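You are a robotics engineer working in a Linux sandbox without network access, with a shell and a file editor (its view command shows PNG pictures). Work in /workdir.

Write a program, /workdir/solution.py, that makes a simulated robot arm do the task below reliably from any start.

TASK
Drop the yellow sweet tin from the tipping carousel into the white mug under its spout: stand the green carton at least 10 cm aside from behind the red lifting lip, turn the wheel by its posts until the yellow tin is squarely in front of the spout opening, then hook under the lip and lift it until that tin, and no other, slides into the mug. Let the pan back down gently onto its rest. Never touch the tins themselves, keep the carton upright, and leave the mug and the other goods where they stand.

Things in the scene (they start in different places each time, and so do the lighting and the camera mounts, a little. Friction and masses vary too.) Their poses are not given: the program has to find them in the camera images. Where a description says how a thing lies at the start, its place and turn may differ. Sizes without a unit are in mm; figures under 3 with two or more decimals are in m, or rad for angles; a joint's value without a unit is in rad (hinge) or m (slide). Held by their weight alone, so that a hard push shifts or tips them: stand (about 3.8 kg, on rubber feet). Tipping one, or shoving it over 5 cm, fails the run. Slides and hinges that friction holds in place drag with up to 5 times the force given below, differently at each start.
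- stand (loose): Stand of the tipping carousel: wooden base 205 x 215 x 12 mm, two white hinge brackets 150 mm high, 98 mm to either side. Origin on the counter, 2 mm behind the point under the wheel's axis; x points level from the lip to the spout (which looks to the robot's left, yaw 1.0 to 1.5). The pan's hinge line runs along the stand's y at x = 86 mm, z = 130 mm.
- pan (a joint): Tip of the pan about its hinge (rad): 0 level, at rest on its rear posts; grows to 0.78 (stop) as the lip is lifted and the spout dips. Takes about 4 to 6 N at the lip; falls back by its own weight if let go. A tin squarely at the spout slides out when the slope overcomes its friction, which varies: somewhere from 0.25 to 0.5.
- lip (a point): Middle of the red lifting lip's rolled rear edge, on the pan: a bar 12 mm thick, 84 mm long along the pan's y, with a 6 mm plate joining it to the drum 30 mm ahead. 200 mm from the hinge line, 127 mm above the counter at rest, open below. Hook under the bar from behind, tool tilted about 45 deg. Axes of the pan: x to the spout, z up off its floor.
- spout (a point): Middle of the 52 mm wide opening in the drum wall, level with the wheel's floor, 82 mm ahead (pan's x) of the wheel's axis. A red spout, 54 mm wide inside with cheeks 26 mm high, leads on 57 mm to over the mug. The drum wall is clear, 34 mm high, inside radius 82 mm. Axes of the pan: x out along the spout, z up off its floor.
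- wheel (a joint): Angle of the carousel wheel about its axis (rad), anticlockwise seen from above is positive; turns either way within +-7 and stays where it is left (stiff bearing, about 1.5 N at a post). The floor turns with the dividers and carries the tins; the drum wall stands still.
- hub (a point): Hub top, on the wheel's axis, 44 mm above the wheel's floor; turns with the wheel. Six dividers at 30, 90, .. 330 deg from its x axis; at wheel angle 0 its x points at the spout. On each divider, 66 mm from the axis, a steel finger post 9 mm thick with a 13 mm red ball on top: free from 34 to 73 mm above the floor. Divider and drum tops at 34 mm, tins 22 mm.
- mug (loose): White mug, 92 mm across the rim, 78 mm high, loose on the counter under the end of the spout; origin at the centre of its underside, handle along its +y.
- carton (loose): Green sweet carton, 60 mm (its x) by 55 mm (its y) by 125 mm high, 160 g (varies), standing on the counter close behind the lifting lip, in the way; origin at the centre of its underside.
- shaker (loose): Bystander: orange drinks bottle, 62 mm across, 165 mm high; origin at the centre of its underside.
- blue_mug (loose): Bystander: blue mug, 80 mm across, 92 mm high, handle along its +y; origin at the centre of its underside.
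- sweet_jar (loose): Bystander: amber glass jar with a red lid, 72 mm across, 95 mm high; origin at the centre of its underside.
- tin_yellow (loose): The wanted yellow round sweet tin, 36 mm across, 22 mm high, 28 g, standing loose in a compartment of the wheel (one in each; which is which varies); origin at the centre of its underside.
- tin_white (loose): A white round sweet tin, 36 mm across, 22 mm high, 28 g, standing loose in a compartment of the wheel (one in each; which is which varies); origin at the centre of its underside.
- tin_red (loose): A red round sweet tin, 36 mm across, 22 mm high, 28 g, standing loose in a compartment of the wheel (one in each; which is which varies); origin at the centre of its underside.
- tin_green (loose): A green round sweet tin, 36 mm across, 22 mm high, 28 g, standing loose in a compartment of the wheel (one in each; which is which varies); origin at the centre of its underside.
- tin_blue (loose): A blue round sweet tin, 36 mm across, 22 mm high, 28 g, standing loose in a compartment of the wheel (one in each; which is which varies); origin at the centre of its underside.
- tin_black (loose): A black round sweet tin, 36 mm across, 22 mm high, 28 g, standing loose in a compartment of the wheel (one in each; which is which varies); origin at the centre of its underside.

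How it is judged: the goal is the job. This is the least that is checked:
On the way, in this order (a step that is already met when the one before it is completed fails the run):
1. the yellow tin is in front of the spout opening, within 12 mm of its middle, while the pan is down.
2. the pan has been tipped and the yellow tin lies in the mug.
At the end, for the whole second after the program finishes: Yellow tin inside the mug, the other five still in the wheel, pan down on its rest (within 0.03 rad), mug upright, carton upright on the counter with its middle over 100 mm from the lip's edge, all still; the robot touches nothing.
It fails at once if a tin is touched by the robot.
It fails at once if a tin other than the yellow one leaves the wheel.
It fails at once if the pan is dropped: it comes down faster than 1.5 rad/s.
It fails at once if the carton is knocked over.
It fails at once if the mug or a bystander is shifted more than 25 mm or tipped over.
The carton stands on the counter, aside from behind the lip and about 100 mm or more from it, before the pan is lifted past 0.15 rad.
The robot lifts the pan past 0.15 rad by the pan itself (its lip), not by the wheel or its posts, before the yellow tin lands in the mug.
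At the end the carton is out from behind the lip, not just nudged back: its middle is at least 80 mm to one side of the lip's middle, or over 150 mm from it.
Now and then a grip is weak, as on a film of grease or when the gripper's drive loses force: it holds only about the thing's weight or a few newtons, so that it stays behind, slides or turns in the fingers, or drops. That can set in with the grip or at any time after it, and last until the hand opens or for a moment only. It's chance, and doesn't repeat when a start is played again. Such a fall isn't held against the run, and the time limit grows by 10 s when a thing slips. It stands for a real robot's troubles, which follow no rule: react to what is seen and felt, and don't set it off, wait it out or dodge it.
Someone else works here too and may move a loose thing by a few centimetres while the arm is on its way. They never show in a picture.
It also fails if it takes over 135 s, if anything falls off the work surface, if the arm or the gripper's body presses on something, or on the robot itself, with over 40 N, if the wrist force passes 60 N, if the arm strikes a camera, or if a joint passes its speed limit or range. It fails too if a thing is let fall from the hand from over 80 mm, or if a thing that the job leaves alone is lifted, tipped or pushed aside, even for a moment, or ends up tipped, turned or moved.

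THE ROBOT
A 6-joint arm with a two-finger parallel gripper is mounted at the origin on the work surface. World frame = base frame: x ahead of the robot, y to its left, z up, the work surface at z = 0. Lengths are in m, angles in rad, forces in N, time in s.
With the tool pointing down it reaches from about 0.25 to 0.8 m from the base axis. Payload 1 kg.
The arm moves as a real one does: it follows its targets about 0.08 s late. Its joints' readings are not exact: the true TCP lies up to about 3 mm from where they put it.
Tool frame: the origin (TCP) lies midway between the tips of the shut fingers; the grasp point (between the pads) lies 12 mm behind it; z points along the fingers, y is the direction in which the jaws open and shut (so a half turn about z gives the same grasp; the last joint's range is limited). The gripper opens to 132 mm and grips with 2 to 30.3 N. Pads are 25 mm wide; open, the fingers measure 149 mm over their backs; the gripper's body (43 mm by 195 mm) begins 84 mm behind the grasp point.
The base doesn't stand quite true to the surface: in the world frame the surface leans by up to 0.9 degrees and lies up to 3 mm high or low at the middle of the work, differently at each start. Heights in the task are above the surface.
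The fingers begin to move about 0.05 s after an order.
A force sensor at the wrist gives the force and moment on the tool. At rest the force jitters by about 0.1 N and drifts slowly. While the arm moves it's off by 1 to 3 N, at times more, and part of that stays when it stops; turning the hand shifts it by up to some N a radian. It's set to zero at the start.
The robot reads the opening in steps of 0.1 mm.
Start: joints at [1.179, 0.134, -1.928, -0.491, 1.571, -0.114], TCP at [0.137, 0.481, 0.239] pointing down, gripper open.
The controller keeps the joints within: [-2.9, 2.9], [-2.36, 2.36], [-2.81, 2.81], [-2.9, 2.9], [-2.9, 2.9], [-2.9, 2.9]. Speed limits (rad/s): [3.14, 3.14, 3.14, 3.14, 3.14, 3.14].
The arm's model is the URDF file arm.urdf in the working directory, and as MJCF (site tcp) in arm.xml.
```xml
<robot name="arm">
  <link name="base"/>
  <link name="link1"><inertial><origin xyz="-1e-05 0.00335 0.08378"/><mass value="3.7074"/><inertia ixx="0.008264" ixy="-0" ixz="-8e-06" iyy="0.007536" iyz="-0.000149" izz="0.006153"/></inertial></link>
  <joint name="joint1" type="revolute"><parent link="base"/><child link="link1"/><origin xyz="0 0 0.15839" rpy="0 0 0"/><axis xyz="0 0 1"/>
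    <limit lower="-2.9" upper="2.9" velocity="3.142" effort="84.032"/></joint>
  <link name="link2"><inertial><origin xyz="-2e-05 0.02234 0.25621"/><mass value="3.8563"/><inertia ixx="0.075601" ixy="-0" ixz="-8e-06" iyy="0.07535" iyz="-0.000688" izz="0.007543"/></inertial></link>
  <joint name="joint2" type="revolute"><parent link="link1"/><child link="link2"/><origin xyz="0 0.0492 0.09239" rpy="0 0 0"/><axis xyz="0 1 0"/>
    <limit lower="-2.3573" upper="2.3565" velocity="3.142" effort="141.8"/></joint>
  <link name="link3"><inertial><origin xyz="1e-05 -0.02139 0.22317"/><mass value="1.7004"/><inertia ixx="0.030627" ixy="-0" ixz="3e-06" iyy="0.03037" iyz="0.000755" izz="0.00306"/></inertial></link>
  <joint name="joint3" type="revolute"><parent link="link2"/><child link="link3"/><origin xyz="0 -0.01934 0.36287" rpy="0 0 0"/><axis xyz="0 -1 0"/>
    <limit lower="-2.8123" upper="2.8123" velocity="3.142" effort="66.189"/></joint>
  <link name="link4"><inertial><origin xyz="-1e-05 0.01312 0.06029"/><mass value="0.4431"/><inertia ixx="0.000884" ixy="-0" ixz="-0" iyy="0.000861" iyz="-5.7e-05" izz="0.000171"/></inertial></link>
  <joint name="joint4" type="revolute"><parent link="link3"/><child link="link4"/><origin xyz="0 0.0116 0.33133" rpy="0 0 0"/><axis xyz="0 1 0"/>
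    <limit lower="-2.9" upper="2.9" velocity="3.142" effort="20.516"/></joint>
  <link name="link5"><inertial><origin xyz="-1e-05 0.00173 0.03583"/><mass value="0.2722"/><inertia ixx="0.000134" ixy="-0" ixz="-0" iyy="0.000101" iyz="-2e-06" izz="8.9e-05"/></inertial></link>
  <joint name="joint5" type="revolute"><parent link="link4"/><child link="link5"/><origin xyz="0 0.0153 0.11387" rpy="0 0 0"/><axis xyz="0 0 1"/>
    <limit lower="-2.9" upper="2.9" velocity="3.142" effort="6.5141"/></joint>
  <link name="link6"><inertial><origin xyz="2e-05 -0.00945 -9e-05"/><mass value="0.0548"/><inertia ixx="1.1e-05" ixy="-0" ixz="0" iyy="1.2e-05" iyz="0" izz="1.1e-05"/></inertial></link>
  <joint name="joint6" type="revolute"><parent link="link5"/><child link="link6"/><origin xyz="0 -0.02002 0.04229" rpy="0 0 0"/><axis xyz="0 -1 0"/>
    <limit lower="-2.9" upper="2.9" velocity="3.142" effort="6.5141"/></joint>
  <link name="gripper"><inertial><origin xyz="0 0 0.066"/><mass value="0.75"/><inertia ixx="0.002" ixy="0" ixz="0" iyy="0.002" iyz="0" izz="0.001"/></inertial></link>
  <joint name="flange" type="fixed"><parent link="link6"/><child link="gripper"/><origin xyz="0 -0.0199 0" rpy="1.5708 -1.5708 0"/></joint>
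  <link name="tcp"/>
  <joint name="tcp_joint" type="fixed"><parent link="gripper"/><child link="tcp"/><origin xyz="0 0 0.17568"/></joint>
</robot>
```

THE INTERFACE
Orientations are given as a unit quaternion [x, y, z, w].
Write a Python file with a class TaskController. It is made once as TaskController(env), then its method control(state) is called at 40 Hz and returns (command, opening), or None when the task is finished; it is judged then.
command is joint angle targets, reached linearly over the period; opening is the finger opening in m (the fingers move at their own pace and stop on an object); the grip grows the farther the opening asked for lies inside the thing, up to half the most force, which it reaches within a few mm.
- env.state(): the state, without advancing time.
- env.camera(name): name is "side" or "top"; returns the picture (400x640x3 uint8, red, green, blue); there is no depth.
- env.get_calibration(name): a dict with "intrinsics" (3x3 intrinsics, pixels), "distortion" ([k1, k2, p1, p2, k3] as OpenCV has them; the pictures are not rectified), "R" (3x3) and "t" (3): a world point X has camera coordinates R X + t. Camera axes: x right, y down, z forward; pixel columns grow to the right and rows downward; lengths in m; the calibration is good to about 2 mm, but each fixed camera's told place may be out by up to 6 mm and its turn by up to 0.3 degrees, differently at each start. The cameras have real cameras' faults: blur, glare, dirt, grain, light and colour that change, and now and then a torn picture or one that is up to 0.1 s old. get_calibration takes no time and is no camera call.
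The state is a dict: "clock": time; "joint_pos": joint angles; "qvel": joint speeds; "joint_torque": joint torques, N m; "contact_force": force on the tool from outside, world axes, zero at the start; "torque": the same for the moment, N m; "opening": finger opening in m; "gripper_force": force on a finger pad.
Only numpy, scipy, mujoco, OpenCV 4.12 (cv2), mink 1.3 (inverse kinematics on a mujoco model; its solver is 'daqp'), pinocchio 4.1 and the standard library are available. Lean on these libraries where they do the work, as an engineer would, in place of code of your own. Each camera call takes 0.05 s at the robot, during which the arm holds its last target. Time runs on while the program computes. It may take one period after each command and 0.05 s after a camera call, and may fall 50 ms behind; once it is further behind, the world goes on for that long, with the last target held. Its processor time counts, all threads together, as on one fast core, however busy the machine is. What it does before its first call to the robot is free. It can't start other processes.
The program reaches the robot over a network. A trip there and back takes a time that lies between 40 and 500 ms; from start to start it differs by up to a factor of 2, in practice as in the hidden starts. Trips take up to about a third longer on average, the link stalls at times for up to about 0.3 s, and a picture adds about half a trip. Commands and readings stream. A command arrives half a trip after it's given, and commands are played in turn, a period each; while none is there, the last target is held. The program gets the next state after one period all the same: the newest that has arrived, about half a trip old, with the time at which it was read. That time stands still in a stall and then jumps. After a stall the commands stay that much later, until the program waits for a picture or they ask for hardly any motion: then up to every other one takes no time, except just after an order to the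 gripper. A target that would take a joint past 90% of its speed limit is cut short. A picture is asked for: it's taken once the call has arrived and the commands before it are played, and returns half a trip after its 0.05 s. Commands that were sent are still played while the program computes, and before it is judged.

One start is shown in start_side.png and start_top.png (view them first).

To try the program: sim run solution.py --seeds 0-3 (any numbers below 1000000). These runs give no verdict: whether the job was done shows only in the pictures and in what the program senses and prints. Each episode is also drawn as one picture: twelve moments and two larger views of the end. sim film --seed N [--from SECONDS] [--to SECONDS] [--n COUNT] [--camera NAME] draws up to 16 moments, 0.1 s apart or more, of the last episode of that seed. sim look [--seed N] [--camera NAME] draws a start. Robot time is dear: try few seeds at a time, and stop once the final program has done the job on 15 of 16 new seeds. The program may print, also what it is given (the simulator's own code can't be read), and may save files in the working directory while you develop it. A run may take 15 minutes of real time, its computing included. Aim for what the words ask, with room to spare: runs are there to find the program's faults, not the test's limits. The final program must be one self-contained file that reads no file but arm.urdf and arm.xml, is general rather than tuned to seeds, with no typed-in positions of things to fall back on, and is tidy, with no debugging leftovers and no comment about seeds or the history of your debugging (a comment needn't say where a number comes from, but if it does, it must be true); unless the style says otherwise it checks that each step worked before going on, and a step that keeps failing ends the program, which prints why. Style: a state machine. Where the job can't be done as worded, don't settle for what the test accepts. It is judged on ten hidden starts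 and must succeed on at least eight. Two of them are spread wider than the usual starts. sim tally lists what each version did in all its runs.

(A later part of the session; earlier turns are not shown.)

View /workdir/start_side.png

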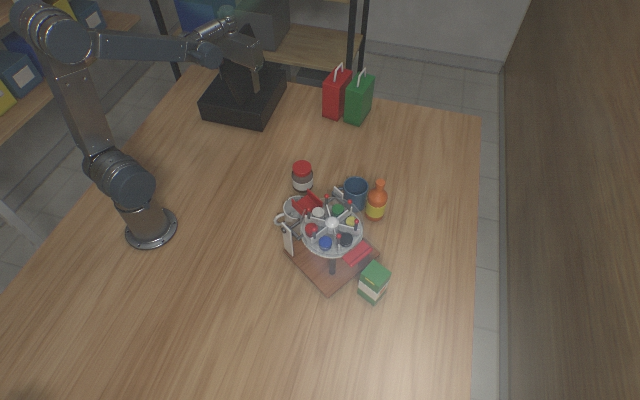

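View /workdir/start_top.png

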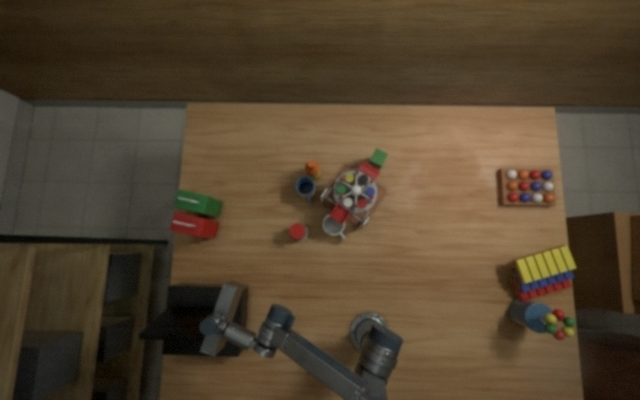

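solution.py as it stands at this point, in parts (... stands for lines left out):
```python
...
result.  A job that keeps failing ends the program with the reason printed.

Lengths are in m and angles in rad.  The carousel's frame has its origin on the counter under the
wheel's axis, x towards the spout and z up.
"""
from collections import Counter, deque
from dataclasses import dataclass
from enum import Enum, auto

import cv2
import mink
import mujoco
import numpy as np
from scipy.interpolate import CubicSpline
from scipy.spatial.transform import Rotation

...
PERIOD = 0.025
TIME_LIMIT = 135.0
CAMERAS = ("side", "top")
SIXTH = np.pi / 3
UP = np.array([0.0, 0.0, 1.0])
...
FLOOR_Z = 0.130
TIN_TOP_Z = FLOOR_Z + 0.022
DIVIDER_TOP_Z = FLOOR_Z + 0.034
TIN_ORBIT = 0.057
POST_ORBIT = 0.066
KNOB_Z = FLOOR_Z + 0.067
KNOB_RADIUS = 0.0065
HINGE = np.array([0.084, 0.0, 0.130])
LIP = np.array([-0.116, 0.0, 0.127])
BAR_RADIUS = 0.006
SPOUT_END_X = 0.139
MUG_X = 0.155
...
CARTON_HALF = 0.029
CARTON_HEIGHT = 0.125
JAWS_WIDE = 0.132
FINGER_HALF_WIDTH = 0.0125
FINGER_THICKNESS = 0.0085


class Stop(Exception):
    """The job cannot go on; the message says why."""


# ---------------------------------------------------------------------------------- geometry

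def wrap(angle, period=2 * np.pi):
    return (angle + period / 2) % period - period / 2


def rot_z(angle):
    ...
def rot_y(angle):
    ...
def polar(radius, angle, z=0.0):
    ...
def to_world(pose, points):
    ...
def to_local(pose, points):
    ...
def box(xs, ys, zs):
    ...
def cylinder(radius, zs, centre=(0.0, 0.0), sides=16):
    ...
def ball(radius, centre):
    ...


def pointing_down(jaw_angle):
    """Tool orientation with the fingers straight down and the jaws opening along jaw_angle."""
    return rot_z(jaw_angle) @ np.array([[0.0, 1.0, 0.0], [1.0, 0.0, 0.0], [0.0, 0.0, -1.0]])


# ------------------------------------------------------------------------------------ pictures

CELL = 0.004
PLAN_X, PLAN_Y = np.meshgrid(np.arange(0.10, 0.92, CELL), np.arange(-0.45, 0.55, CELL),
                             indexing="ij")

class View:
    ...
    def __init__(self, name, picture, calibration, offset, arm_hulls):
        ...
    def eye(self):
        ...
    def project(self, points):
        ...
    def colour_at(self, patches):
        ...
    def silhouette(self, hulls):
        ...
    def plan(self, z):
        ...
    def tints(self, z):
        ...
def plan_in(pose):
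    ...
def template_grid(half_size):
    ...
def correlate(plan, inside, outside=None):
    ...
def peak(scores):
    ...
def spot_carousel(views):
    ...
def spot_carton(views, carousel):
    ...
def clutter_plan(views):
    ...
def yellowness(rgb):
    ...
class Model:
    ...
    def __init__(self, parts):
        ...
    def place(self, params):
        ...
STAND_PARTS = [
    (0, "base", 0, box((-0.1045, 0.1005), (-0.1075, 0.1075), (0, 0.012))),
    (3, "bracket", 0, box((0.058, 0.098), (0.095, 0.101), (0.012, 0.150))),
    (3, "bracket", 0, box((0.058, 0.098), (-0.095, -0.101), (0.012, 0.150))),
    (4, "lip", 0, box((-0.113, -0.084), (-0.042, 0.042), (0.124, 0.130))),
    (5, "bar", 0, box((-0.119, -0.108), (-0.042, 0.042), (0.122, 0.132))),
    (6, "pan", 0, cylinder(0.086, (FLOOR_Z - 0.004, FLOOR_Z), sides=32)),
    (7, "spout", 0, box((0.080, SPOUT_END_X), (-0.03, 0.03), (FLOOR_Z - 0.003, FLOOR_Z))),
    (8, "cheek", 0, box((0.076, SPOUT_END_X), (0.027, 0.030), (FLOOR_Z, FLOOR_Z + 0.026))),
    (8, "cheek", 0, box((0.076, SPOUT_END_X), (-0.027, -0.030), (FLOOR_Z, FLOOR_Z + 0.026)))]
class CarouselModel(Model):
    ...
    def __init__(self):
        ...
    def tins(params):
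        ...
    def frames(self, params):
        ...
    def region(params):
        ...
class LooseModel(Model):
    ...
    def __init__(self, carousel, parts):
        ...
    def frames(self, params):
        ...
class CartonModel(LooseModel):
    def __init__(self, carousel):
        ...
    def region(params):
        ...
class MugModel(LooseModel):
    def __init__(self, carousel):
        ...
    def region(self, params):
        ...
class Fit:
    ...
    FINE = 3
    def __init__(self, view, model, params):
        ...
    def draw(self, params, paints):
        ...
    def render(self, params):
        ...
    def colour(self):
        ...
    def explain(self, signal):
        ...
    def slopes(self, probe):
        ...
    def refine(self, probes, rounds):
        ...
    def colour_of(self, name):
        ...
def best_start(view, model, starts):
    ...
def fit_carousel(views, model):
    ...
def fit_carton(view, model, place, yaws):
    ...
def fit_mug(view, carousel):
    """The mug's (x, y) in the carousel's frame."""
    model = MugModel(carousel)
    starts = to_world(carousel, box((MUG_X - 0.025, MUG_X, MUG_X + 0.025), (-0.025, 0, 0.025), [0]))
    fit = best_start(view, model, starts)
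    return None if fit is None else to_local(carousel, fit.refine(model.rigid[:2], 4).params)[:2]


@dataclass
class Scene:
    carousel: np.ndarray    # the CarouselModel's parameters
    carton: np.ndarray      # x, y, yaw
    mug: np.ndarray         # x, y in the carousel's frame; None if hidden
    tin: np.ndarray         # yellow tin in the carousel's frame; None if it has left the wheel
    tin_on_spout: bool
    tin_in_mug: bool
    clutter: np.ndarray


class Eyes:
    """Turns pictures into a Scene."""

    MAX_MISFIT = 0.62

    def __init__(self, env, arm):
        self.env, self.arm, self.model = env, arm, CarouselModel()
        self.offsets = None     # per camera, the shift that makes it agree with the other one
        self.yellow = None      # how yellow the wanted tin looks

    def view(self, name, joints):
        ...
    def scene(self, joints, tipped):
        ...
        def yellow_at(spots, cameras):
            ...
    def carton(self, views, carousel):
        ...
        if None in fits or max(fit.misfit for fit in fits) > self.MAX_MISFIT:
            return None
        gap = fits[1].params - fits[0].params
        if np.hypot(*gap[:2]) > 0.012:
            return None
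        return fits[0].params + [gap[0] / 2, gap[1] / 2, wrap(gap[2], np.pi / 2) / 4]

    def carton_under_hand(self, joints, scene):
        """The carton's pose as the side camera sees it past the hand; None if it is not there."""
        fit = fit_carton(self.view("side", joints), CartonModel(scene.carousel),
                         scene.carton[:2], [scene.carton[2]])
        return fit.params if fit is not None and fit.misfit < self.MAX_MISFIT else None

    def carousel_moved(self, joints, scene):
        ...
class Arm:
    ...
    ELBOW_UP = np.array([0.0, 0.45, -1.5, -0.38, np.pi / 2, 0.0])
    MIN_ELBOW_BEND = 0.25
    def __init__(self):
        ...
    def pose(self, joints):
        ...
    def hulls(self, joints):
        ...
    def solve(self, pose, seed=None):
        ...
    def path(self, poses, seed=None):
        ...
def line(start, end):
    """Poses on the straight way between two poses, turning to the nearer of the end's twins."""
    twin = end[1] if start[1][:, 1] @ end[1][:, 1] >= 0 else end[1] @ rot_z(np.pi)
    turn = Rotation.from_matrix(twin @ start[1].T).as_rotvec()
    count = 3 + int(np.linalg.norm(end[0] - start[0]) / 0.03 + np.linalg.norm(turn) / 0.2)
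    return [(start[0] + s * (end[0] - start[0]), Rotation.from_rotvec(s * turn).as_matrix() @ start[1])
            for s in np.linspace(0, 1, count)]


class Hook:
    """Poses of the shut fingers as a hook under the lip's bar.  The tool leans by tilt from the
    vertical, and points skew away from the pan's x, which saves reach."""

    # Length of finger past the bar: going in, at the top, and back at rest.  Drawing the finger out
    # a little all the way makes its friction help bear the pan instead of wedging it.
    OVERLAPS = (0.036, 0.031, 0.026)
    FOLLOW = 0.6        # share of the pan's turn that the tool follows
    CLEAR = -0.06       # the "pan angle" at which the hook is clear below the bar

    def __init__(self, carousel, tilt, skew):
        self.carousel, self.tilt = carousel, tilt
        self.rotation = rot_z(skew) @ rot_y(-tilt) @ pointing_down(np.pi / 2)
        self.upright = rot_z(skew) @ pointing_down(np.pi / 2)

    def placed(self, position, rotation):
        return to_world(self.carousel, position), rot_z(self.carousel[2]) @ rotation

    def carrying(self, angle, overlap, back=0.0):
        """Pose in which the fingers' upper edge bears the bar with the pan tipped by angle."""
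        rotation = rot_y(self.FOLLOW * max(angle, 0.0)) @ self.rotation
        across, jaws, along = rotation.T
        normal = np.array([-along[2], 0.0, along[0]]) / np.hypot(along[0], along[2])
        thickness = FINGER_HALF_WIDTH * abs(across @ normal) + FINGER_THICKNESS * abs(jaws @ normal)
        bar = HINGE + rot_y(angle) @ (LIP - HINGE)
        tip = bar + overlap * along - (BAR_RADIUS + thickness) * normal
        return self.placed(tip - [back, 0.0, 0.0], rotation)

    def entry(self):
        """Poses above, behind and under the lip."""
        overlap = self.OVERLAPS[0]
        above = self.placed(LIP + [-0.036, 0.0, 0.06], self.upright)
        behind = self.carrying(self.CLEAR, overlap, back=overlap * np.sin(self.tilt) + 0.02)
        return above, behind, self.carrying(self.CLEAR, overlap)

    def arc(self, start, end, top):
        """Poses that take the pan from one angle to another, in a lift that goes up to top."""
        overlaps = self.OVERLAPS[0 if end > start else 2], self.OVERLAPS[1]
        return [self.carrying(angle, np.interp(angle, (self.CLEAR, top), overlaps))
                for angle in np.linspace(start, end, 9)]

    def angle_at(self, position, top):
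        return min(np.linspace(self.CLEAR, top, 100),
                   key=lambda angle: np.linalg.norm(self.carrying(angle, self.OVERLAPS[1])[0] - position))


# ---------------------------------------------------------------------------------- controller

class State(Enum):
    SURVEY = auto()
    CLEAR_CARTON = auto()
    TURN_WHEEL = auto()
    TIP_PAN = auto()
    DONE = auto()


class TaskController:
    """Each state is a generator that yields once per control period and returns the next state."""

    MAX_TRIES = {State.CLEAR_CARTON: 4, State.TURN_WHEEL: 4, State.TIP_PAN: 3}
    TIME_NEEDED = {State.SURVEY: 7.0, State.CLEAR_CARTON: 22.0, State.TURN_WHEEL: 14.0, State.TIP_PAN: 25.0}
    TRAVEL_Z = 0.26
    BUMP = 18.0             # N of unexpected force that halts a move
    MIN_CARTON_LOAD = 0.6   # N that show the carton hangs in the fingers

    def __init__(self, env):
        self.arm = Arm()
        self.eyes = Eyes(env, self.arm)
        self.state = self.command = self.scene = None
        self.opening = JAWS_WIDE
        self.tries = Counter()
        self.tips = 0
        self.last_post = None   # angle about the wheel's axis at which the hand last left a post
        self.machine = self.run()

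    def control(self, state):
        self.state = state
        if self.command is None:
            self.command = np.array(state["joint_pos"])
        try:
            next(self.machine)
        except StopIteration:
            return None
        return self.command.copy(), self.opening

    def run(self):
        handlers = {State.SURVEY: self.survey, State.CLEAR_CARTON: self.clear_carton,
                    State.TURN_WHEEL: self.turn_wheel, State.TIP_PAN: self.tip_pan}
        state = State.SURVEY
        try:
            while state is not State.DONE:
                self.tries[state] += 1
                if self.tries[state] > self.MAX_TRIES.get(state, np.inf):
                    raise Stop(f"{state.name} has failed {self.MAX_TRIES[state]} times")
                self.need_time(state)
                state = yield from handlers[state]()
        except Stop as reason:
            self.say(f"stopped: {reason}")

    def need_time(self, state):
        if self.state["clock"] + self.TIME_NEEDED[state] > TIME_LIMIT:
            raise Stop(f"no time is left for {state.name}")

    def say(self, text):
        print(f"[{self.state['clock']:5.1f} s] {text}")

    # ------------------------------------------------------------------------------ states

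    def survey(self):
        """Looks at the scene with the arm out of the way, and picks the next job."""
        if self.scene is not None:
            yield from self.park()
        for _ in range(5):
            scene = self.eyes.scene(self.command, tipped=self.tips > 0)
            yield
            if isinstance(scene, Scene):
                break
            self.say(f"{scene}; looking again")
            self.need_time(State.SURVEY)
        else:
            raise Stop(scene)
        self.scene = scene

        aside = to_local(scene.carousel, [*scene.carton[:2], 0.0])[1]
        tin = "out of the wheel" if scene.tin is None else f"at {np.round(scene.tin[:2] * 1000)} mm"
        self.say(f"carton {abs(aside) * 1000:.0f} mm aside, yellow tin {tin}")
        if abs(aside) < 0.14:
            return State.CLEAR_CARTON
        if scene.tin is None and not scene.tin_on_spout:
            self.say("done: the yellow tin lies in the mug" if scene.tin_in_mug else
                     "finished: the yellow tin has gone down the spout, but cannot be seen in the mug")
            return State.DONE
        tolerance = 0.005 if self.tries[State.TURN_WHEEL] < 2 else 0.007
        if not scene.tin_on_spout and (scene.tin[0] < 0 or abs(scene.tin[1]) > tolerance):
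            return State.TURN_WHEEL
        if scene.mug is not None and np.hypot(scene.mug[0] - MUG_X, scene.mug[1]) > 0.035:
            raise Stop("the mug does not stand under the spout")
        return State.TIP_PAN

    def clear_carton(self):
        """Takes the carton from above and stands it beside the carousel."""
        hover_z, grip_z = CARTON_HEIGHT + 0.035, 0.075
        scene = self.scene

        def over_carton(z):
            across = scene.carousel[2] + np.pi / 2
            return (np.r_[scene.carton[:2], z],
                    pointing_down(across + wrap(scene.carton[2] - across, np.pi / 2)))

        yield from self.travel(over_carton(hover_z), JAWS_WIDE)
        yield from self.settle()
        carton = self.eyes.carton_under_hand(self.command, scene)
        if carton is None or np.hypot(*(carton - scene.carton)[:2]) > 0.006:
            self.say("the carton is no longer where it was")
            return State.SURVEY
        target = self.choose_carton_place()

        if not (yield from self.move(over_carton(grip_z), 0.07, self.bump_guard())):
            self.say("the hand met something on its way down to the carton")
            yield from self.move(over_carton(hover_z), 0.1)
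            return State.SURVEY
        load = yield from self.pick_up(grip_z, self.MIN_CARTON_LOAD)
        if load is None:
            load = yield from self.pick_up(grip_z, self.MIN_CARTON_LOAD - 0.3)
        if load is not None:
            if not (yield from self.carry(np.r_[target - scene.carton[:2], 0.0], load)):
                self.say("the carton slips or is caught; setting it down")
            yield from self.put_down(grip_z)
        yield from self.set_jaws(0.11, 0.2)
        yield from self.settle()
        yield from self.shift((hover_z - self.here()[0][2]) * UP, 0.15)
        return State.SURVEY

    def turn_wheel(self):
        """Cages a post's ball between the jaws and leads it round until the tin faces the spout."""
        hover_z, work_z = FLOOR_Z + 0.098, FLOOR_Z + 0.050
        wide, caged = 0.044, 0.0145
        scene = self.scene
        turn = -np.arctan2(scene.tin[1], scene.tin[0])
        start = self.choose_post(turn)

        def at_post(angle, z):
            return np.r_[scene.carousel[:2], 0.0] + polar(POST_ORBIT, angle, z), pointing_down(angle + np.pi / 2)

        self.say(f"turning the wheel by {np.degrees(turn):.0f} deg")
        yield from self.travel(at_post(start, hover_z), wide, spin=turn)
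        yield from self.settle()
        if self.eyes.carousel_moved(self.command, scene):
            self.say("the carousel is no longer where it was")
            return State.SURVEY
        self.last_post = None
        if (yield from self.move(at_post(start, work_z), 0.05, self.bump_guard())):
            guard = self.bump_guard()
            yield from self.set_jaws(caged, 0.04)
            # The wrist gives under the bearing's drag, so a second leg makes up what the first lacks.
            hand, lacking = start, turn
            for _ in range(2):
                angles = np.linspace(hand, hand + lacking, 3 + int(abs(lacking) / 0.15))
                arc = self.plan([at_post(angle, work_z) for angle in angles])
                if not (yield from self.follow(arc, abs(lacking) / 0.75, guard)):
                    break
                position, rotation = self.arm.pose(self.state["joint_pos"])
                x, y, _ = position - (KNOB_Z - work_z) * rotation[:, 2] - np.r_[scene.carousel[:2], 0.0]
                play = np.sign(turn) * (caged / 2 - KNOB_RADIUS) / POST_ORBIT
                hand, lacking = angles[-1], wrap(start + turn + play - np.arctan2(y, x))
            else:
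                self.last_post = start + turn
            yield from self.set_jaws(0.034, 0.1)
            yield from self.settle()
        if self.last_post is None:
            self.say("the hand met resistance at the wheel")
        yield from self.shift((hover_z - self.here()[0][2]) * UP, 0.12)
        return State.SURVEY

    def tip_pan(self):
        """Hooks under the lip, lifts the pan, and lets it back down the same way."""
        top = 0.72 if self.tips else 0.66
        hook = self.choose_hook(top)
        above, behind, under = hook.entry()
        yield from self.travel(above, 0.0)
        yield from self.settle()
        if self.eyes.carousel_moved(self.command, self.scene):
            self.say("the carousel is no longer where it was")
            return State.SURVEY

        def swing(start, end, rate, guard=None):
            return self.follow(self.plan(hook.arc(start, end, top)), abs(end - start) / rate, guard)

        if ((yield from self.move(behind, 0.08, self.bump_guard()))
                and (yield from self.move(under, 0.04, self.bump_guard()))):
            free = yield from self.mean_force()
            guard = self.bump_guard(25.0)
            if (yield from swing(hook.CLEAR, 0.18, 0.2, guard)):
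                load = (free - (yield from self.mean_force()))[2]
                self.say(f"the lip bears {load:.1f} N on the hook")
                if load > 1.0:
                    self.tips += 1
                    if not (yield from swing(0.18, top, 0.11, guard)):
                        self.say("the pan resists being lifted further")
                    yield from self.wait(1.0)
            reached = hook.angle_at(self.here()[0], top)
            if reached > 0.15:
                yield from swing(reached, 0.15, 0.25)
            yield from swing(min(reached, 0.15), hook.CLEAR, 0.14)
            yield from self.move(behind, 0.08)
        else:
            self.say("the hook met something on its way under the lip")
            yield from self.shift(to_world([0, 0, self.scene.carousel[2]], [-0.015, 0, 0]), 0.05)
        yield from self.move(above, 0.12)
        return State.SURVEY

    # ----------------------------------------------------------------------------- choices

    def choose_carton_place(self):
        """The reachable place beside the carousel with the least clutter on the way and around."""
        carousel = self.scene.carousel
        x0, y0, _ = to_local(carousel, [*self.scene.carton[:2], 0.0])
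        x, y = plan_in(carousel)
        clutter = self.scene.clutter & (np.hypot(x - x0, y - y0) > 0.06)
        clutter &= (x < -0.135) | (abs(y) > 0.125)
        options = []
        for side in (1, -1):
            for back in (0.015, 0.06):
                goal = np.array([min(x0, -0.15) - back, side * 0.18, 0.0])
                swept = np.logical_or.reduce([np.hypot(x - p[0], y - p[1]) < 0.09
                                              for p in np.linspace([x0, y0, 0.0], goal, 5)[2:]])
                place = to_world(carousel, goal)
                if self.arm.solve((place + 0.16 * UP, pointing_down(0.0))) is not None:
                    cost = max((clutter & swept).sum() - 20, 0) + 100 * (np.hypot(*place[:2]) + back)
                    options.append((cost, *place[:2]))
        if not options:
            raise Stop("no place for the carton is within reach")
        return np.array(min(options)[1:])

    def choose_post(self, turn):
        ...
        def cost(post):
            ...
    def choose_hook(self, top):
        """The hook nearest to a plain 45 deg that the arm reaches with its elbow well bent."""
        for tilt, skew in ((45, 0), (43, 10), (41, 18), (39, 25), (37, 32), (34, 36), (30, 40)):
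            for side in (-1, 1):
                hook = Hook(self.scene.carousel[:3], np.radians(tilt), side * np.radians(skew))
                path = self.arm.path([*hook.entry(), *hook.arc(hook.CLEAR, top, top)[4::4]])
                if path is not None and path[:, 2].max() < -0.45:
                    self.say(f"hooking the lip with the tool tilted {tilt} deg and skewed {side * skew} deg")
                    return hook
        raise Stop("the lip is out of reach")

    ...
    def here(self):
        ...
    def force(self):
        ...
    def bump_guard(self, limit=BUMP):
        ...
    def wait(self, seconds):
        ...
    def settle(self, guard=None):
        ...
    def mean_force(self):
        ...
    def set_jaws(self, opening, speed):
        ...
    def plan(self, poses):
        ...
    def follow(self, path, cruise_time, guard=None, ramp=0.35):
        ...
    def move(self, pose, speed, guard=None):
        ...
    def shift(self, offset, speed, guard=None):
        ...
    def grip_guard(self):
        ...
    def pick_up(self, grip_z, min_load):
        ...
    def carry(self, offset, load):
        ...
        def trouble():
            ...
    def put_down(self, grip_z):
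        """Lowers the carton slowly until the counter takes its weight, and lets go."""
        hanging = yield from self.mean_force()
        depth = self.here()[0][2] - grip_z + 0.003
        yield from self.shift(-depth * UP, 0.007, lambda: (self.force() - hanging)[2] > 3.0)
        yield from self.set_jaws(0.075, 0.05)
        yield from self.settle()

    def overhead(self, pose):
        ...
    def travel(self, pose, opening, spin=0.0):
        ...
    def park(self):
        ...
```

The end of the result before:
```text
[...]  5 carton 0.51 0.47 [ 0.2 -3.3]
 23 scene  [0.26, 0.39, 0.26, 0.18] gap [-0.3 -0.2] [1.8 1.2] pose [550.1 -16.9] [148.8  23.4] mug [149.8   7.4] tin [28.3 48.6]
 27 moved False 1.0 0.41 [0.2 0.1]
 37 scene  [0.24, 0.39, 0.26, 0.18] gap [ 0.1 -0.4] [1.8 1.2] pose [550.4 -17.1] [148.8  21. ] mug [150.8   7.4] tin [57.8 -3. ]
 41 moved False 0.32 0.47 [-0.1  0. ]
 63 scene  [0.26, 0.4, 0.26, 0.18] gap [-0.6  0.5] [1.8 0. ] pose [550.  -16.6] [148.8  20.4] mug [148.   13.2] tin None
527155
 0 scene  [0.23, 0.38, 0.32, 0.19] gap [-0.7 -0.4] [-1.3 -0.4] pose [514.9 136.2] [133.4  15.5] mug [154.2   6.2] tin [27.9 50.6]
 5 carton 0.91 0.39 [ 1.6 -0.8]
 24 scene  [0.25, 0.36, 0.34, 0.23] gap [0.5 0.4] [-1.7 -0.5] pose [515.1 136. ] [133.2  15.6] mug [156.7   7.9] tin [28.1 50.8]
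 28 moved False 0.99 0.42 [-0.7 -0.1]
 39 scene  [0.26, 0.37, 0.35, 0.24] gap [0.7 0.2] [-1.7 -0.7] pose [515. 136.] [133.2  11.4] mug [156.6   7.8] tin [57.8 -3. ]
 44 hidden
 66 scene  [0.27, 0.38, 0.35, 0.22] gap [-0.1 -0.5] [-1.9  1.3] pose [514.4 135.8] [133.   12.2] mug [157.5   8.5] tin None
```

```bash
cd /workdir; python - <<'E'
s=open('solution.py').read()
def rep(a,b,n=1):
    global s
    assert s.count(a)==n,(s.count(a),a)
    s=s.replace(a,b)
def between(a,b,new):
    global s
    i=s.index(a);j=s.index(b,i);s=s[:i]+new+s[j:]
rep('''    MAX_MISFIT = 0.62
''','''    MAX_MISFIT = 0.75           # for a fit that the other camera confirms
    MAX_LONE_MISFIT = 0.62
''')
between('    def carton_under_hand','# ------------','''    def carton_moved(self, joints, scene):
        """Whether the side camera, looking past the hand, misses the carton at its known place."""
        return self.moved(joints, CartonModel(scene.carousel), scene.carton)

    def carousel_moved(self, joints, scene):
        return self.moved(joints, self.model, scene.carousel)

    def moved(self, joints, model, params):
        fit = Fit(self.view("side", joints), model, params)
        if fit.seen < 0.3:
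            return False
        shift = fit.refine(model.rigid[:3], 5).params - params
        return np.hypot(*shift[:2]) > 0.006 or fit.misfit > self.MAX_LONE_MISFIT


''')
between('        yield from self.travel(over_carton(hover_z)','        target = self.choose','''        gape = self.choose_gape(over_carton(0.0))
        yield from self.travel(over_carton(hover_z), gape)
        if (yield from self.disturbed(self.eyes.carton_moved, "carton")):
            return State.SURVEY
''')
rep('''        yield from self.settle()
        if self.eyes.carousel_moved(self.command, scene):
            self.say("the carousel is no longer where it was")
''','''        if (yield from self.disturbed(self.eyes.carousel_moved, "carousel")):
''')
rep('''        yield from self.settle()
        if self.eyes.carousel_moved(self.command, self.scene):
            self.say("the carousel is no longer where it was")
''','''        if (yield from self.disturbed(self.eyes.carousel_moved, "carousel")):
''')
rep('self.set_jaws(0.11, 0.2)','self.set_jaws(min(gape, 0.11), 0.2)')
rep('''    # ----------------------------------------------------------------------------- choices
''','''    def disturbed(self, moved, thing):
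        """A last look from just above a thing.  It does not count if it raised an alarm before and
        the survey then found the thing in the same place."""
        yield from self.settle()
        place = getattr(self.scene, thing)[:2]
        if np.linalg.norm(place - self.alarms.get(thing, np.inf)) < 0.003 or not moved(self.command, self.scene):
            return False
        self.say(f"the {thing} seems to have been moved")
        self.alarms[thing] = place
        return True

    # ----------------------------------------------------------------------------- choices

    def choose_gape(self, pose):
        """The widest opening at which the fingers, coming down at a pose, pass clear of lip and drum."""
        for gape in np.arange(JAWS_WIDE, 0.08, -0.008):
            reach = gape / 2 + FINGER_THICKNESS
            corners = box((-FINGER_HALF_WIDTH, FINGER_HALF_WIDTH), (-reach, -gape / 2, gape / 2, reach), [0])
            x, y, _ = to_local(self.scene.carousel, corners @ pose[1].T + pose[0]).T
            if not ((x > -0.134) & (x < 0) & (abs(y) < 0.054) | (np.hypot(x, y) < 0.098)).any():
                break
        return gape
''')
rep('''        self.tips = 0
''','''        self.tips = 0
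        self.alarms = {}        # thing -> where it was believed to be when it seemed to have moved
''')
rep('grip_z + 0.003','grip_z + 0.002');rep('-depth * UP, 0.007','-depth * UP, 0.005')
between('        for tilt, skew in ((45','        raise Stop("the lip','''        leans = ((45, 0), (43, 10), (41, 18), (39, 25), (37, 32), (34, 36), (30, 40))
        for bend, (tilt, skew), side in product((0.45, 0.3), leans, (-1, 1)):
            hook = Hook(self.scene.carousel[:3], np.radians(tilt), side * np.radians(skew))
            path = self.arm.path([*hook.entry(), *hook.arc(hook.CLEAR, top, top)[4::4]])
            if path is not None and path[:, 2].max() < -bend:
                self.say(f"hooking the lip with the tool tilted {tilt} deg and skewed {side * skew} deg")
                return hook
''')
rep('from enum import Enum, auto\n','from enum import Enum, auto\nfrom itertools import product\n')
open('solution.py','w').write(s)
E
cat > t5.py <<'E'
from solution import *
import pickle,glob
rng=np.random.default_rng(0)
class Env:
    def __init__(s,d):s.d=d;s.i=0
    def camera(s,n):
        s.i+=1;return s.d['pics'][s.i-1][2]
    def get_calibration(s,n):return s.d['cal'][n]
import dataclasses
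for f in glob.glob('data/r_*.pkl'):
    d=pickle.load(open(f,'rb'));e=Env(d);E=Eyes(e,Arm());P=d['pics'];sc=E.scene(P[0][3],False);o=[]
    for r in(0,.012,.02,.035,.05):
        n=m=0
        for a in np.arange(6):
            e.i=2;n+=E.carton_moved(P[2][3],dataclasses.replace(sc,carton=sc.carton+polar(r,a)))
            c=sc.carousel.copy();c[:3]+=polar(r,a);e.i=5;m+=E.carousel_moved(P[5][3],dataclasses.replace(sc,carousel=c))
        o.append((r,int(n),int(m)))
    print(f,o)
E
cat > dry.py <<'E'
# kinematic dry run with perfect tracking and fake eyes
from solution import *
import solution as S,sys,io,contextlib
from multiprocessing import Pool
def one(seed):
    rng=np.random.default_rng(seed)
    if seed%5: car=np.r_[rng.uniform(.40,.67),rng.uniform(-.1,.32),rng.uniform(2.0,3.05),rng.uniform(0,1),np.zeros(12)]
    else: car=np.r_[rng.uniform(.40,.6),rng.uniform(-.1,.2),rng.uniform(1.,1.5),rng.uniform(0,1),np.zeros(12)]
    carton=np.r_[to_world(car,[-.17-rng.uniform(0,.02),rng.uniform(-.04,.04),0])[:2],car[2]+rng.uniform(-.4,.4)]
    a=rng.choice([1,2,3,-1,-2])*SIXTH+rng.uniform(-.05,.05)
    c=TaskController(None);A=Arm()
    class Ey:
        n=0
        def scene(s,j,tipped):
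            s.n+=1
            ct=carton if s.n==1 else np.r_[to_world(car,[-.18,.18,0])[:2],0]
            return Scene(car,ct,np.array([MUG_X,0]),None if s.n>3 else polar(.057,a if s.n<3 else 0),False,True,np.zeros(PLAN_X.shape,bool))
        def carton_moved(s,*a):return False
        carousel_moved=carton_moved
    c.eyes=Ey();q=np.array([1.179,.134,-1.928,-.491,1.571,-.114]);op=.132;t=0;Q=[];buf=io.StringIO();low=9;gap=9
    with contextlib.redirect_stdout(buf):
      while True:
        p,R=A.pose(q);n=c.eyes.n
        held=n==1 and op<.055
        fz=-1.6*(held and p[2]>.076)-4*(n==3 and op==0 and R[2,2]>-.99 and p[2]>.11)
        r=c.control(dict(clock=t,joint_pos=q,opening=.055 if held else op,gripper_force=15.*held,contact_force=np.array([0,0,fz])))
        if r is None:break
        q,op=r;t+=PERIOD;Q.append(q)
        if len(Q)%4==0:
            A.pose(q);k=[A.config.data.body(f'link{i}').xpos.copy() for i in(2,3,4,6)]
            pts=to_local(car,np.vstack([np.linspace(u,v,12) for u,v in zip(k,k[1:])]))
            m=np.hypot(pts[:,0],pts[:,1])<.17
            if m.any():low=min(low,pts[m,2].min())
            b=to_local(car,box(np.linspace(-.0215,.0215,2),np.linspace(-.098,.098,9),[-.096])@R.T+p)
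            gap=min(gap,np.hypot(np.maximum(np.hypot(b[:,0],b[:,1])-.086,0),np.maximum(b[:,2]-.204,0)).min())
    Q=np.array(Q);out=buf.getvalue().strip().split('\n')
    lipr=np.hypot(*to_world(car,LIP)[:2])
    return seed,out[-1],[l for l in out if 'hooking' in l][-1:],car[:3].round(2),round(lipr,2),round(np.hypot(*carton[:2]),2),abs(np.diff(Q,axis=0)).max()/PERIOD,abs(Q).max(0),low,gap
if __name__=='__main__':
    R=Pool(4).map(one,range(200))
    for r in R:
        if 'done' not in r[1]:print(r[:6])
    ok=[r for r in R if 'done' in r[1]]
    print(len(ok),max(r[6] for r in ok),np.max([r[7] for r in ok],0),'link low',sorted(r[8] for r in ok)[:3],'body gap',min(r[9] for r in ok))
    print(Counter(r[2][0][-32:] for r in ok))
E
export OMP_NUM_THREADS=1; python t5.py; time python dry.py
```

```text
data/r_541439.pkl [(0, 0, 0), (0.012, 4, 6), (0.02, 6, 6), (0.035, 5, 6), (0.05, 4, 6)]
data/r_527155.pkl [(0, 0, 0), (0.012, 6, 6), (0.02, 5, 6), (0.035, 6, 6), (0.05, 6, 6)]
data/r_550781.pkl [(0, 0, 0), (0.012, 6, 6), (0.02, 6, 6), (0.035, 6, 6), (0.05, 5, 6)]
data/r_565783.pkl [(0, 0, 0), (0.012, 6, 6), (0.02, 6, 6), (0.035, 6, 6), (0.05, 6, 6)]
data/r_554245.pkl [(0, 0, 0), (0.012, 6, 6), (0.02, 5, 6), (0.035, 5, 6), (0.05, 6, 6)]
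(0, "[  7.8 s] stopped: a move leaves the arm's reach", [], array([ 0.53, -0.02,  1.02]), np.float64(0.48), np.float64(0.43))
(4, "[  2.0 s] stopped: a move leaves the arm's reach", [], array([0.65, 0.11, 3.03]), np.float64(0.78), np.float64(0.84))
(13, '[ 27.9 s] stopped: the lip is out of reach', [], array([0.63, 0.26, 2.85]), np.float64(0.78), np.float64(0.81))
(15, "[  7.7 s] stopped: a move leaves the arm's reach", [], array([0.54, 0.14, 1.17]), np.float64(0.49), np.float64(0.5))
(25, "[  8.0 s] stopped: a move leaves the arm's reach", [], array([ 0.43, -0.1 ,  1.11]), np.float64(0.43), np.float64(0.46))
(28, '[ 30.7 s] stopped: the lip is out of reach', [], array([0.63, 0.27, 2.8 ]), np.float64(0.78), np.float64(0.83))
(31, '[ 30.1 s] stopped: the lip is out of reach', [], array([ 0.64, -0.07,  2.71]), np.float64(0.76), np.float64(0.83))
(35, "[  7.7 s] stopped: a move leaves the arm's reach", [], array([0.47, 0.04, 1.47]), np.float64(0.46), np.float64(0.51))
(56, '[ 28.4 s] stopped: the lip is out of reach', [], array([ 0.6 , -0.09,  3.03]), np.float64(0.72), np.float64(0.78))
(60, "[  8.0 s] stopped: a move leaves the arm's reach", [], array([ 0.46, -0.09,  1.03]), np.float64(0.45), np.float64(0.44))
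(74, '[ 30.3 s] stopped: the lip is out of reach', [], array([0.64, 0.12, 2.71]), np.float64(0.75), np.float64(0.81))
(75, "[  8.0 s] stopped: a move leaves the arm's reach", [], array([ 0.44, -0.05,  1.33]), np.float64(0.45), np.float64(0.44))
(79, '[  3.3 s] stopped: no place for the carton is within reach', [], array([ 0.65, -0.07,  2.97]), np.float64(0.77), np.float64(0.83))
(95, "[  7.5 s] stopped: a move leaves the arm's reach", [], array([0.51, 0.17, 1.11]), np.float64(0.46), np.float64(0.43))
(101, '[ 28.6 s] stopped: the lip is out of reach', [], array([0.65, 0.05, 2.82]), np.float64(0.77), np.float64(0.81))
(105, "[  7.6 s] stopped: a move leaves the arm's reach", [], array([0.53, 0.2 , 1.05]), np.float64(0.48), np.float64(0.46))
(117, '[ 30.7 s] stopped: the lip is out of reach', [], array([ 0.64, -0.03,  2.63]), np.float64(0.74), np.float64(0.81))
(119, "[  1.9 s] stopped: a move leaves the arm's reach", [], array([0.66, 0.21, 2.86]), np.float64(0.79), np.float64(0.87))
(124, '[ 29.8 s] stopped: the lip is out of reach', [], array([0.61, 0.23, 3.02]), np.float64(0.76), np.float64(0.81))
(147, "[  1.9 s] stopped: a move leaves the arm's reach", [], array([0.67, 0.23, 2.66]), np.float64(0.79), np.float64(0.85))
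(158, '[ 29.9 s] stopped: the lip is out of reach', [], array([0.66, 0.23, 2.62]), np.float64(0.78), np.float64(0.81))
(160, "[  7.7 s] stopped: a move leaves the arm's reach", [], array([0.51, 0.08, 1.18]), np.float64(0.47), np.float64(0.46))
(163, '[ 29.1 s] stopped: the lip is out of reach', [], array([ 0.62, -0.09,  2.6 ]), np.float64(0.73), np.float64(0.79))
(165, "[  7.7 s] stopped: a move leaves the arm's reach", [], array([0.49, 0.07, 1.39]), np.float64(0.47), np.float64(0.5))
(174, "[  1.9 s] stopped: a move leaves the arm's reach", [], array([0.65, 0.25, 2.97]), np.float64(0.8), np.float64(0.85))
(175, "[  7.8 s] stopped: a move leaves the arm's reach", [], array([0.51, 0.06, 1.04]), np.float64(0.46), np.float64(0.45))
(176, '[  3.5 s] stopped: no place for the carton is within reach', [], array([ 0.65, -0.04,  2.98]), np.float64(0.76), np.float64(0.83))
(179, "[  1.8 s] stopped: a move leaves the arm's reach", [], array([0.65, 0.29, 3.01]), np.float64(0.81), np.float64(0.89))
(180, "[  7.7 s] stopped: a move leaves the arm's reach", [], array([0.52, 0.1 , 1.28]), np.float64(0.48), np.float64(0.47))
(183, "[  1.9 s] stopped: a move leaves the arm's reach", [], array([0.66, 0.28, 2.72]), np.float64(0.8), np.float64(0.84))
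(195, "[ 12.1 s] stopped: a move leaves the arm's reach", [], array([ 0.41, -0.07,  1.39]), np.float64(0.43), np.float64(0.48))
(196, '[ 31.2 s] stopped: the lip is out of reach', [], array([0.64, 0.08, 2.76]), np.float64(0.75), np.float64(0.81))
(197, '[ 30.1 s] stopped: the lip is out of reach', [], array([0.65, 0.23, 2.84]), np.float64(0.79), np.float64(0.82))
167 1.4000133308264195 [1.179      1.34118524 2.71186665 1.56415133 2.35805054 2.18459238] link low [np.float64(0.2666474414626349), np.float64(0.2678978292245736), np.float64(0.26855162600817706)] body gap 0.02581691785438935
Counter({'l tilted 45 deg and skewed 0 deg': 103, 'tilted 43 deg and skewed -10 deg': 17, 'tilted 41 deg and skewed -18 deg': 12, 'tilted 30 deg and skewed -40 deg': 11, 'tilted 37 deg and skewed -32 deg': 10, 'tilted 39 deg and skewed -25 deg': 8, 'tilted 34 deg and skewed -36 deg': 6})

real	0m21.595s
user	1m17.319s
sys	0m0.250s
```

```bash
cd /workdir; python - <<'E'
s=open('solution.py').read()
def rep(a,b,n=1):
    global s
    assert s.count(a)==n,(s.count(a),a)
    s=s.replace(a,b)
def between(a,b,new):
    global s
    i=s.index(a);j=s.index(b,i);s=s[:i]+new+s[j:]
rep('((45, 0), (43, 10), (41, 18), (39, 25), (37, 32), (34, 36), (30, 40))','((45, 0), (45, 12), (43, 22), (41, 30), (40, 38), (39, 46), (36, 52))')
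rep('''                if self.arm.solve((place + 0.16 * UP, pointing_down(0.0))) is not None:
                    cost = max((clutter & swept).sum() - 20, 0) + 100 * (np.hypot(*place[:2]) + back)
''','''                if self.arm.path([(place + z * UP, pointing_down(0.0)) for z in (0.16, 0.06)]) is not None:
                    cost = max((clutter & swept).sum() - 20, 0) + 100 * (abs(np.hypot(*place[:2]) - 0.5) + back)
''')
between('    def carton_moved','# ------------','''    def carton_moved(self, joints, scene):
        """Whether the side camera, looking past the hand, misses the carton at its known place."""
        fit = Fit(self.view("side", joints), CartonModel(scene.carousel), scene.carton)
        if fit.seen < 0.25:
            return False
        shift = fit.refine(fit.model.rigid, 5).params - scene.carton
        logs = np.log(fit.pixels + 8)
        green = logs[:, 1] - logs[:, 0]
        top, counter = (fit.shares[:, fit.model.colour_index[name]] > 0.9 for name in ("top", "counter"))
        wrong = (green[top] < 0.03).sum() + (green[counter] > 0.1).sum()
        return np.hypot(*shift[:2]) > 0.007 or wrong > 20 or fit.misfit > self.MAX_LONE_MISFIT

    def carousel_moved(self, joints, scene):
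        fit = Fit(self.view("side", joints), self.model, scene.carousel)
        if fit.seen < 0.3:
            return False
        shift = fit.refine(self.model.rigid[:2], 4).params - scene.carousel
        return np.hypot(*shift[:2]) > 0.006 or fit.misfit > self.MAX_LONE_MISFIT


''')
open('solution.py','w').write(s)
s=open('dry.py').read()
s=s.replace("    Q=np.array(Q)","    Q=np.array(Q)").replace("            gap=min(gap,","            if n>1:gap=min(gap,np.hypot(np.maximum(np.hypot(b[:,0]+.185,b[:,1]-.18)-.042,0),np.maximum(b[:,2]-.125,0)).min())\n            gap=min(gap,")
open('dry.py','w').write(s)
E
export OMP_NUM_THREADS=1; python t5.py; python dry.py | sed 's/np.float64//g'
sed 's/        return np.hypot(\*shift\[:2\]) > 0.007/        print(np.hypot(*shift[:2]).round(4),wrong,top.sum(),np.median(green[top]).round(2),np.median(green[counter]).round(2),round(fit.misfit,2))\n&/' solution.py > sdbg.py; sed 's/from solution/from sdbg/; s/(0,.012,.02,.035,.05)/(0,.03)/;s/arange(6)/arange(6 if r else 1)/' t5.py > t6.py; python t6.py
```

```text
data/r_541439.pkl [(0, 0, 0), (0.012, 4, 6), (0.02, 6, 6), (0.035, 5, 6), (0.05, 5, 6)]
data/r_527155.pkl [(0, 0, 0), (0.012, 6, 6), (0.02, 6, 6), (0.035, 6, 6), (0.05, 6, 6)]
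data/r_550781.pkl [(0, 0, 0), (0.012, 6, 6), (0.02, 6, 6), (0.035, 6, 6), (0.05, 6, 6)]
data/r_565783.pkl [(0, 0, 0), (0.012, 6, 6), (0.02, 6, 6), (0.035, 6, 6), (0.05, 6, 6)]
data/r_554245.pkl [(0, 0, 0), (0.012, 6, 6), (0.02, 5, 6), (0.035, 6, 6), (0.05, 6, 6)]
(4, "[  2.0 s] stopped: a move leaves the arm's reach", [], array([0.65, 0.11, 3.03]), (0.78), (0.84))
(13, '[ 27.9 s] stopped: the lip is out of reach', [], array([0.63, 0.26, 2.85]), (0.78), (0.81))
(31, '[ 30.1 s] stopped: the lip is out of reach', [], array([ 0.64, -0.07,  2.71]), (0.76), (0.83))
(56, '[ 28.4 s] stopped: the lip is out of reach', [], array([ 0.6 , -0.09,  3.03]), (0.72), (0.78))
(79, '[  3.3 s] stopped: no place for the carton is within reach', [], array([ 0.65, -0.07,  2.97]), (0.77), (0.83))
(101, '[ 28.6 s] stopped: the lip is out of reach', [], array([0.65, 0.05, 2.82]), (0.77), (0.81))
(117, '[ 30.7 s] stopped: the lip is out of reach', [], array([ 0.64, -0.03,  2.63]), (0.74), (0.81))
(119, "[  1.9 s] stopped: a move leaves the arm's reach", [], array([0.66, 0.21, 2.86]), (0.79), (0.87))
(124, '[ 29.8 s] stopped: the lip is out of reach', [], array([0.61, 0.23, 3.02]), (0.76), (0.81))
(147, "[  1.9 s] stopped: a move leaves the arm's reach", [], array([0.67, 0.23, 2.66]), (0.79), (0.85))
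(174, "[  1.9 s] stopped: a move leaves the arm's reach", [], array([0.65, 0.25, 2.97]), (0.8), (0.85))
(176, '[  3.5 s] stopped: no place for the carton is within reach', [], array([ 0.65, -0.04,  2.98]), (0.76), (0.83))
(179, "[  1.8 s] stopped: a move leaves the arm's reach", [], array([0.65, 0.29, 3.01]), (0.81), (0.89))
(183, "[  1.9 s] stopped: a move leaves the arm's reach", [], array([0.66, 0.28, 2.72]), (0.8), (0.84))
(196, '[ 31.2 s] stopped: the lip is out of reach', [], array([0.64, 0.08, 2.76]), (0.75), (0.81))
(197, '[ 30.1 s] stopped: the lip is out of reach', [], array([0.65, 0.23, 2.84]), (0.79), (0.82))
184 1.4000133308264195 [1.179      1.35083676 2.66849996 1.88382034 2.35805054 2.18459238] link low [(0.26036201614748383), (0.26106996183232667), (0.26171943627824823)] body gap 0.012156441396576902
Counter({'l tilted 45 deg and skewed 0 deg': 116, 'tilted 43 deg and skewed -22 deg': 15, 'tilted 45 deg and skewed -12 deg': 14, 'tilted 40 deg and skewed -38 deg': 13, 'tilted 36 deg and skewed -52 deg': 10, 'tilted 41 deg and skewed -30 deg': 9, 'tilted 39 deg and skewed -46 deg': 7})
0.003 0 109 0.45 -0.22 0.46
0.017 104 234 0.19 -0.23 0.58
0.0105 27 85 0.39 -0.23 0.58
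0.0129 6 5 -0.23 -0.2 0.53
0.0214 112 3 -0.32 -0.19 0.56
0.0147 15 67 0.45 -0.22 0.65
0.0131 75 152 0.18 -0.22 0.56
data/r_541439.pkl [(0, 0, 0), (0.03, 6, 6)]
0.0017 4 342 0.44 -0.26 0.39
0.0158 57 344 0.41 -0.28 0.58
0.0079 230 298 -0.29 -0.25 0.72
0.0081 115 158 0.21 -0.21 0.71
0.0112 69 254 0.39 -0.24 0.64
0.0177 48 345 0.42 -0.25 0.48
0.0072 59 357 0.38 -0.26 0.52
data/r_527155.pkl [(0, 0, 0), (0.03, 6, 6)]
0.0004 0 131 0.64 -0.15 0.44
0.0158 66 227 0.57 -0.15 0.6
0.0182 37 137 0.63 -0.15 0.52
0.0184 93 9 -0.16 -0.13 0.63
0.0145 16 30 0.63 -0.15 0.47
0.0141 24 97 0.63 -0.15 0.49
0.014 47 140 0.61 -0.15 0.56
data/r_550781.pkl [(0, 0, 0), (0.03, 6, 6)]
0.003 0 279 0.41 -0.14 0.39
0.0171 39 355 0.41 -0.14 0.42
0.0118 92 258 0.4 -0.13 0.63
0.0125 40 137 0.41 -0.13 0.55
0.0178 17 141 0.41 -0.17 0.44
0.0177 71 257 0.41 -0.17 0.5
0.0165 56 339 0.4 -0.14 0.54
data/r_565783.pkl [(0, 0, 0), (0.03, 6, 6)]
0.0014 6 472 0.5 -0.2 0.29
0.0138 88 496 0.49 -0.21 0.53
0.0139 88 213 0.47 -0.2 0.66
0.0029 40 168 0.48 -0.17 0.46
0.0192 83 371 0.49 -0.19 0.48
0.0177 170 475 0.49 -0.19 0.51
0.0166 29 514 0.5 -0.2 0.44
data/r_554245.pkl [(0, 0, 0), (0.03, 6, 6)]
```

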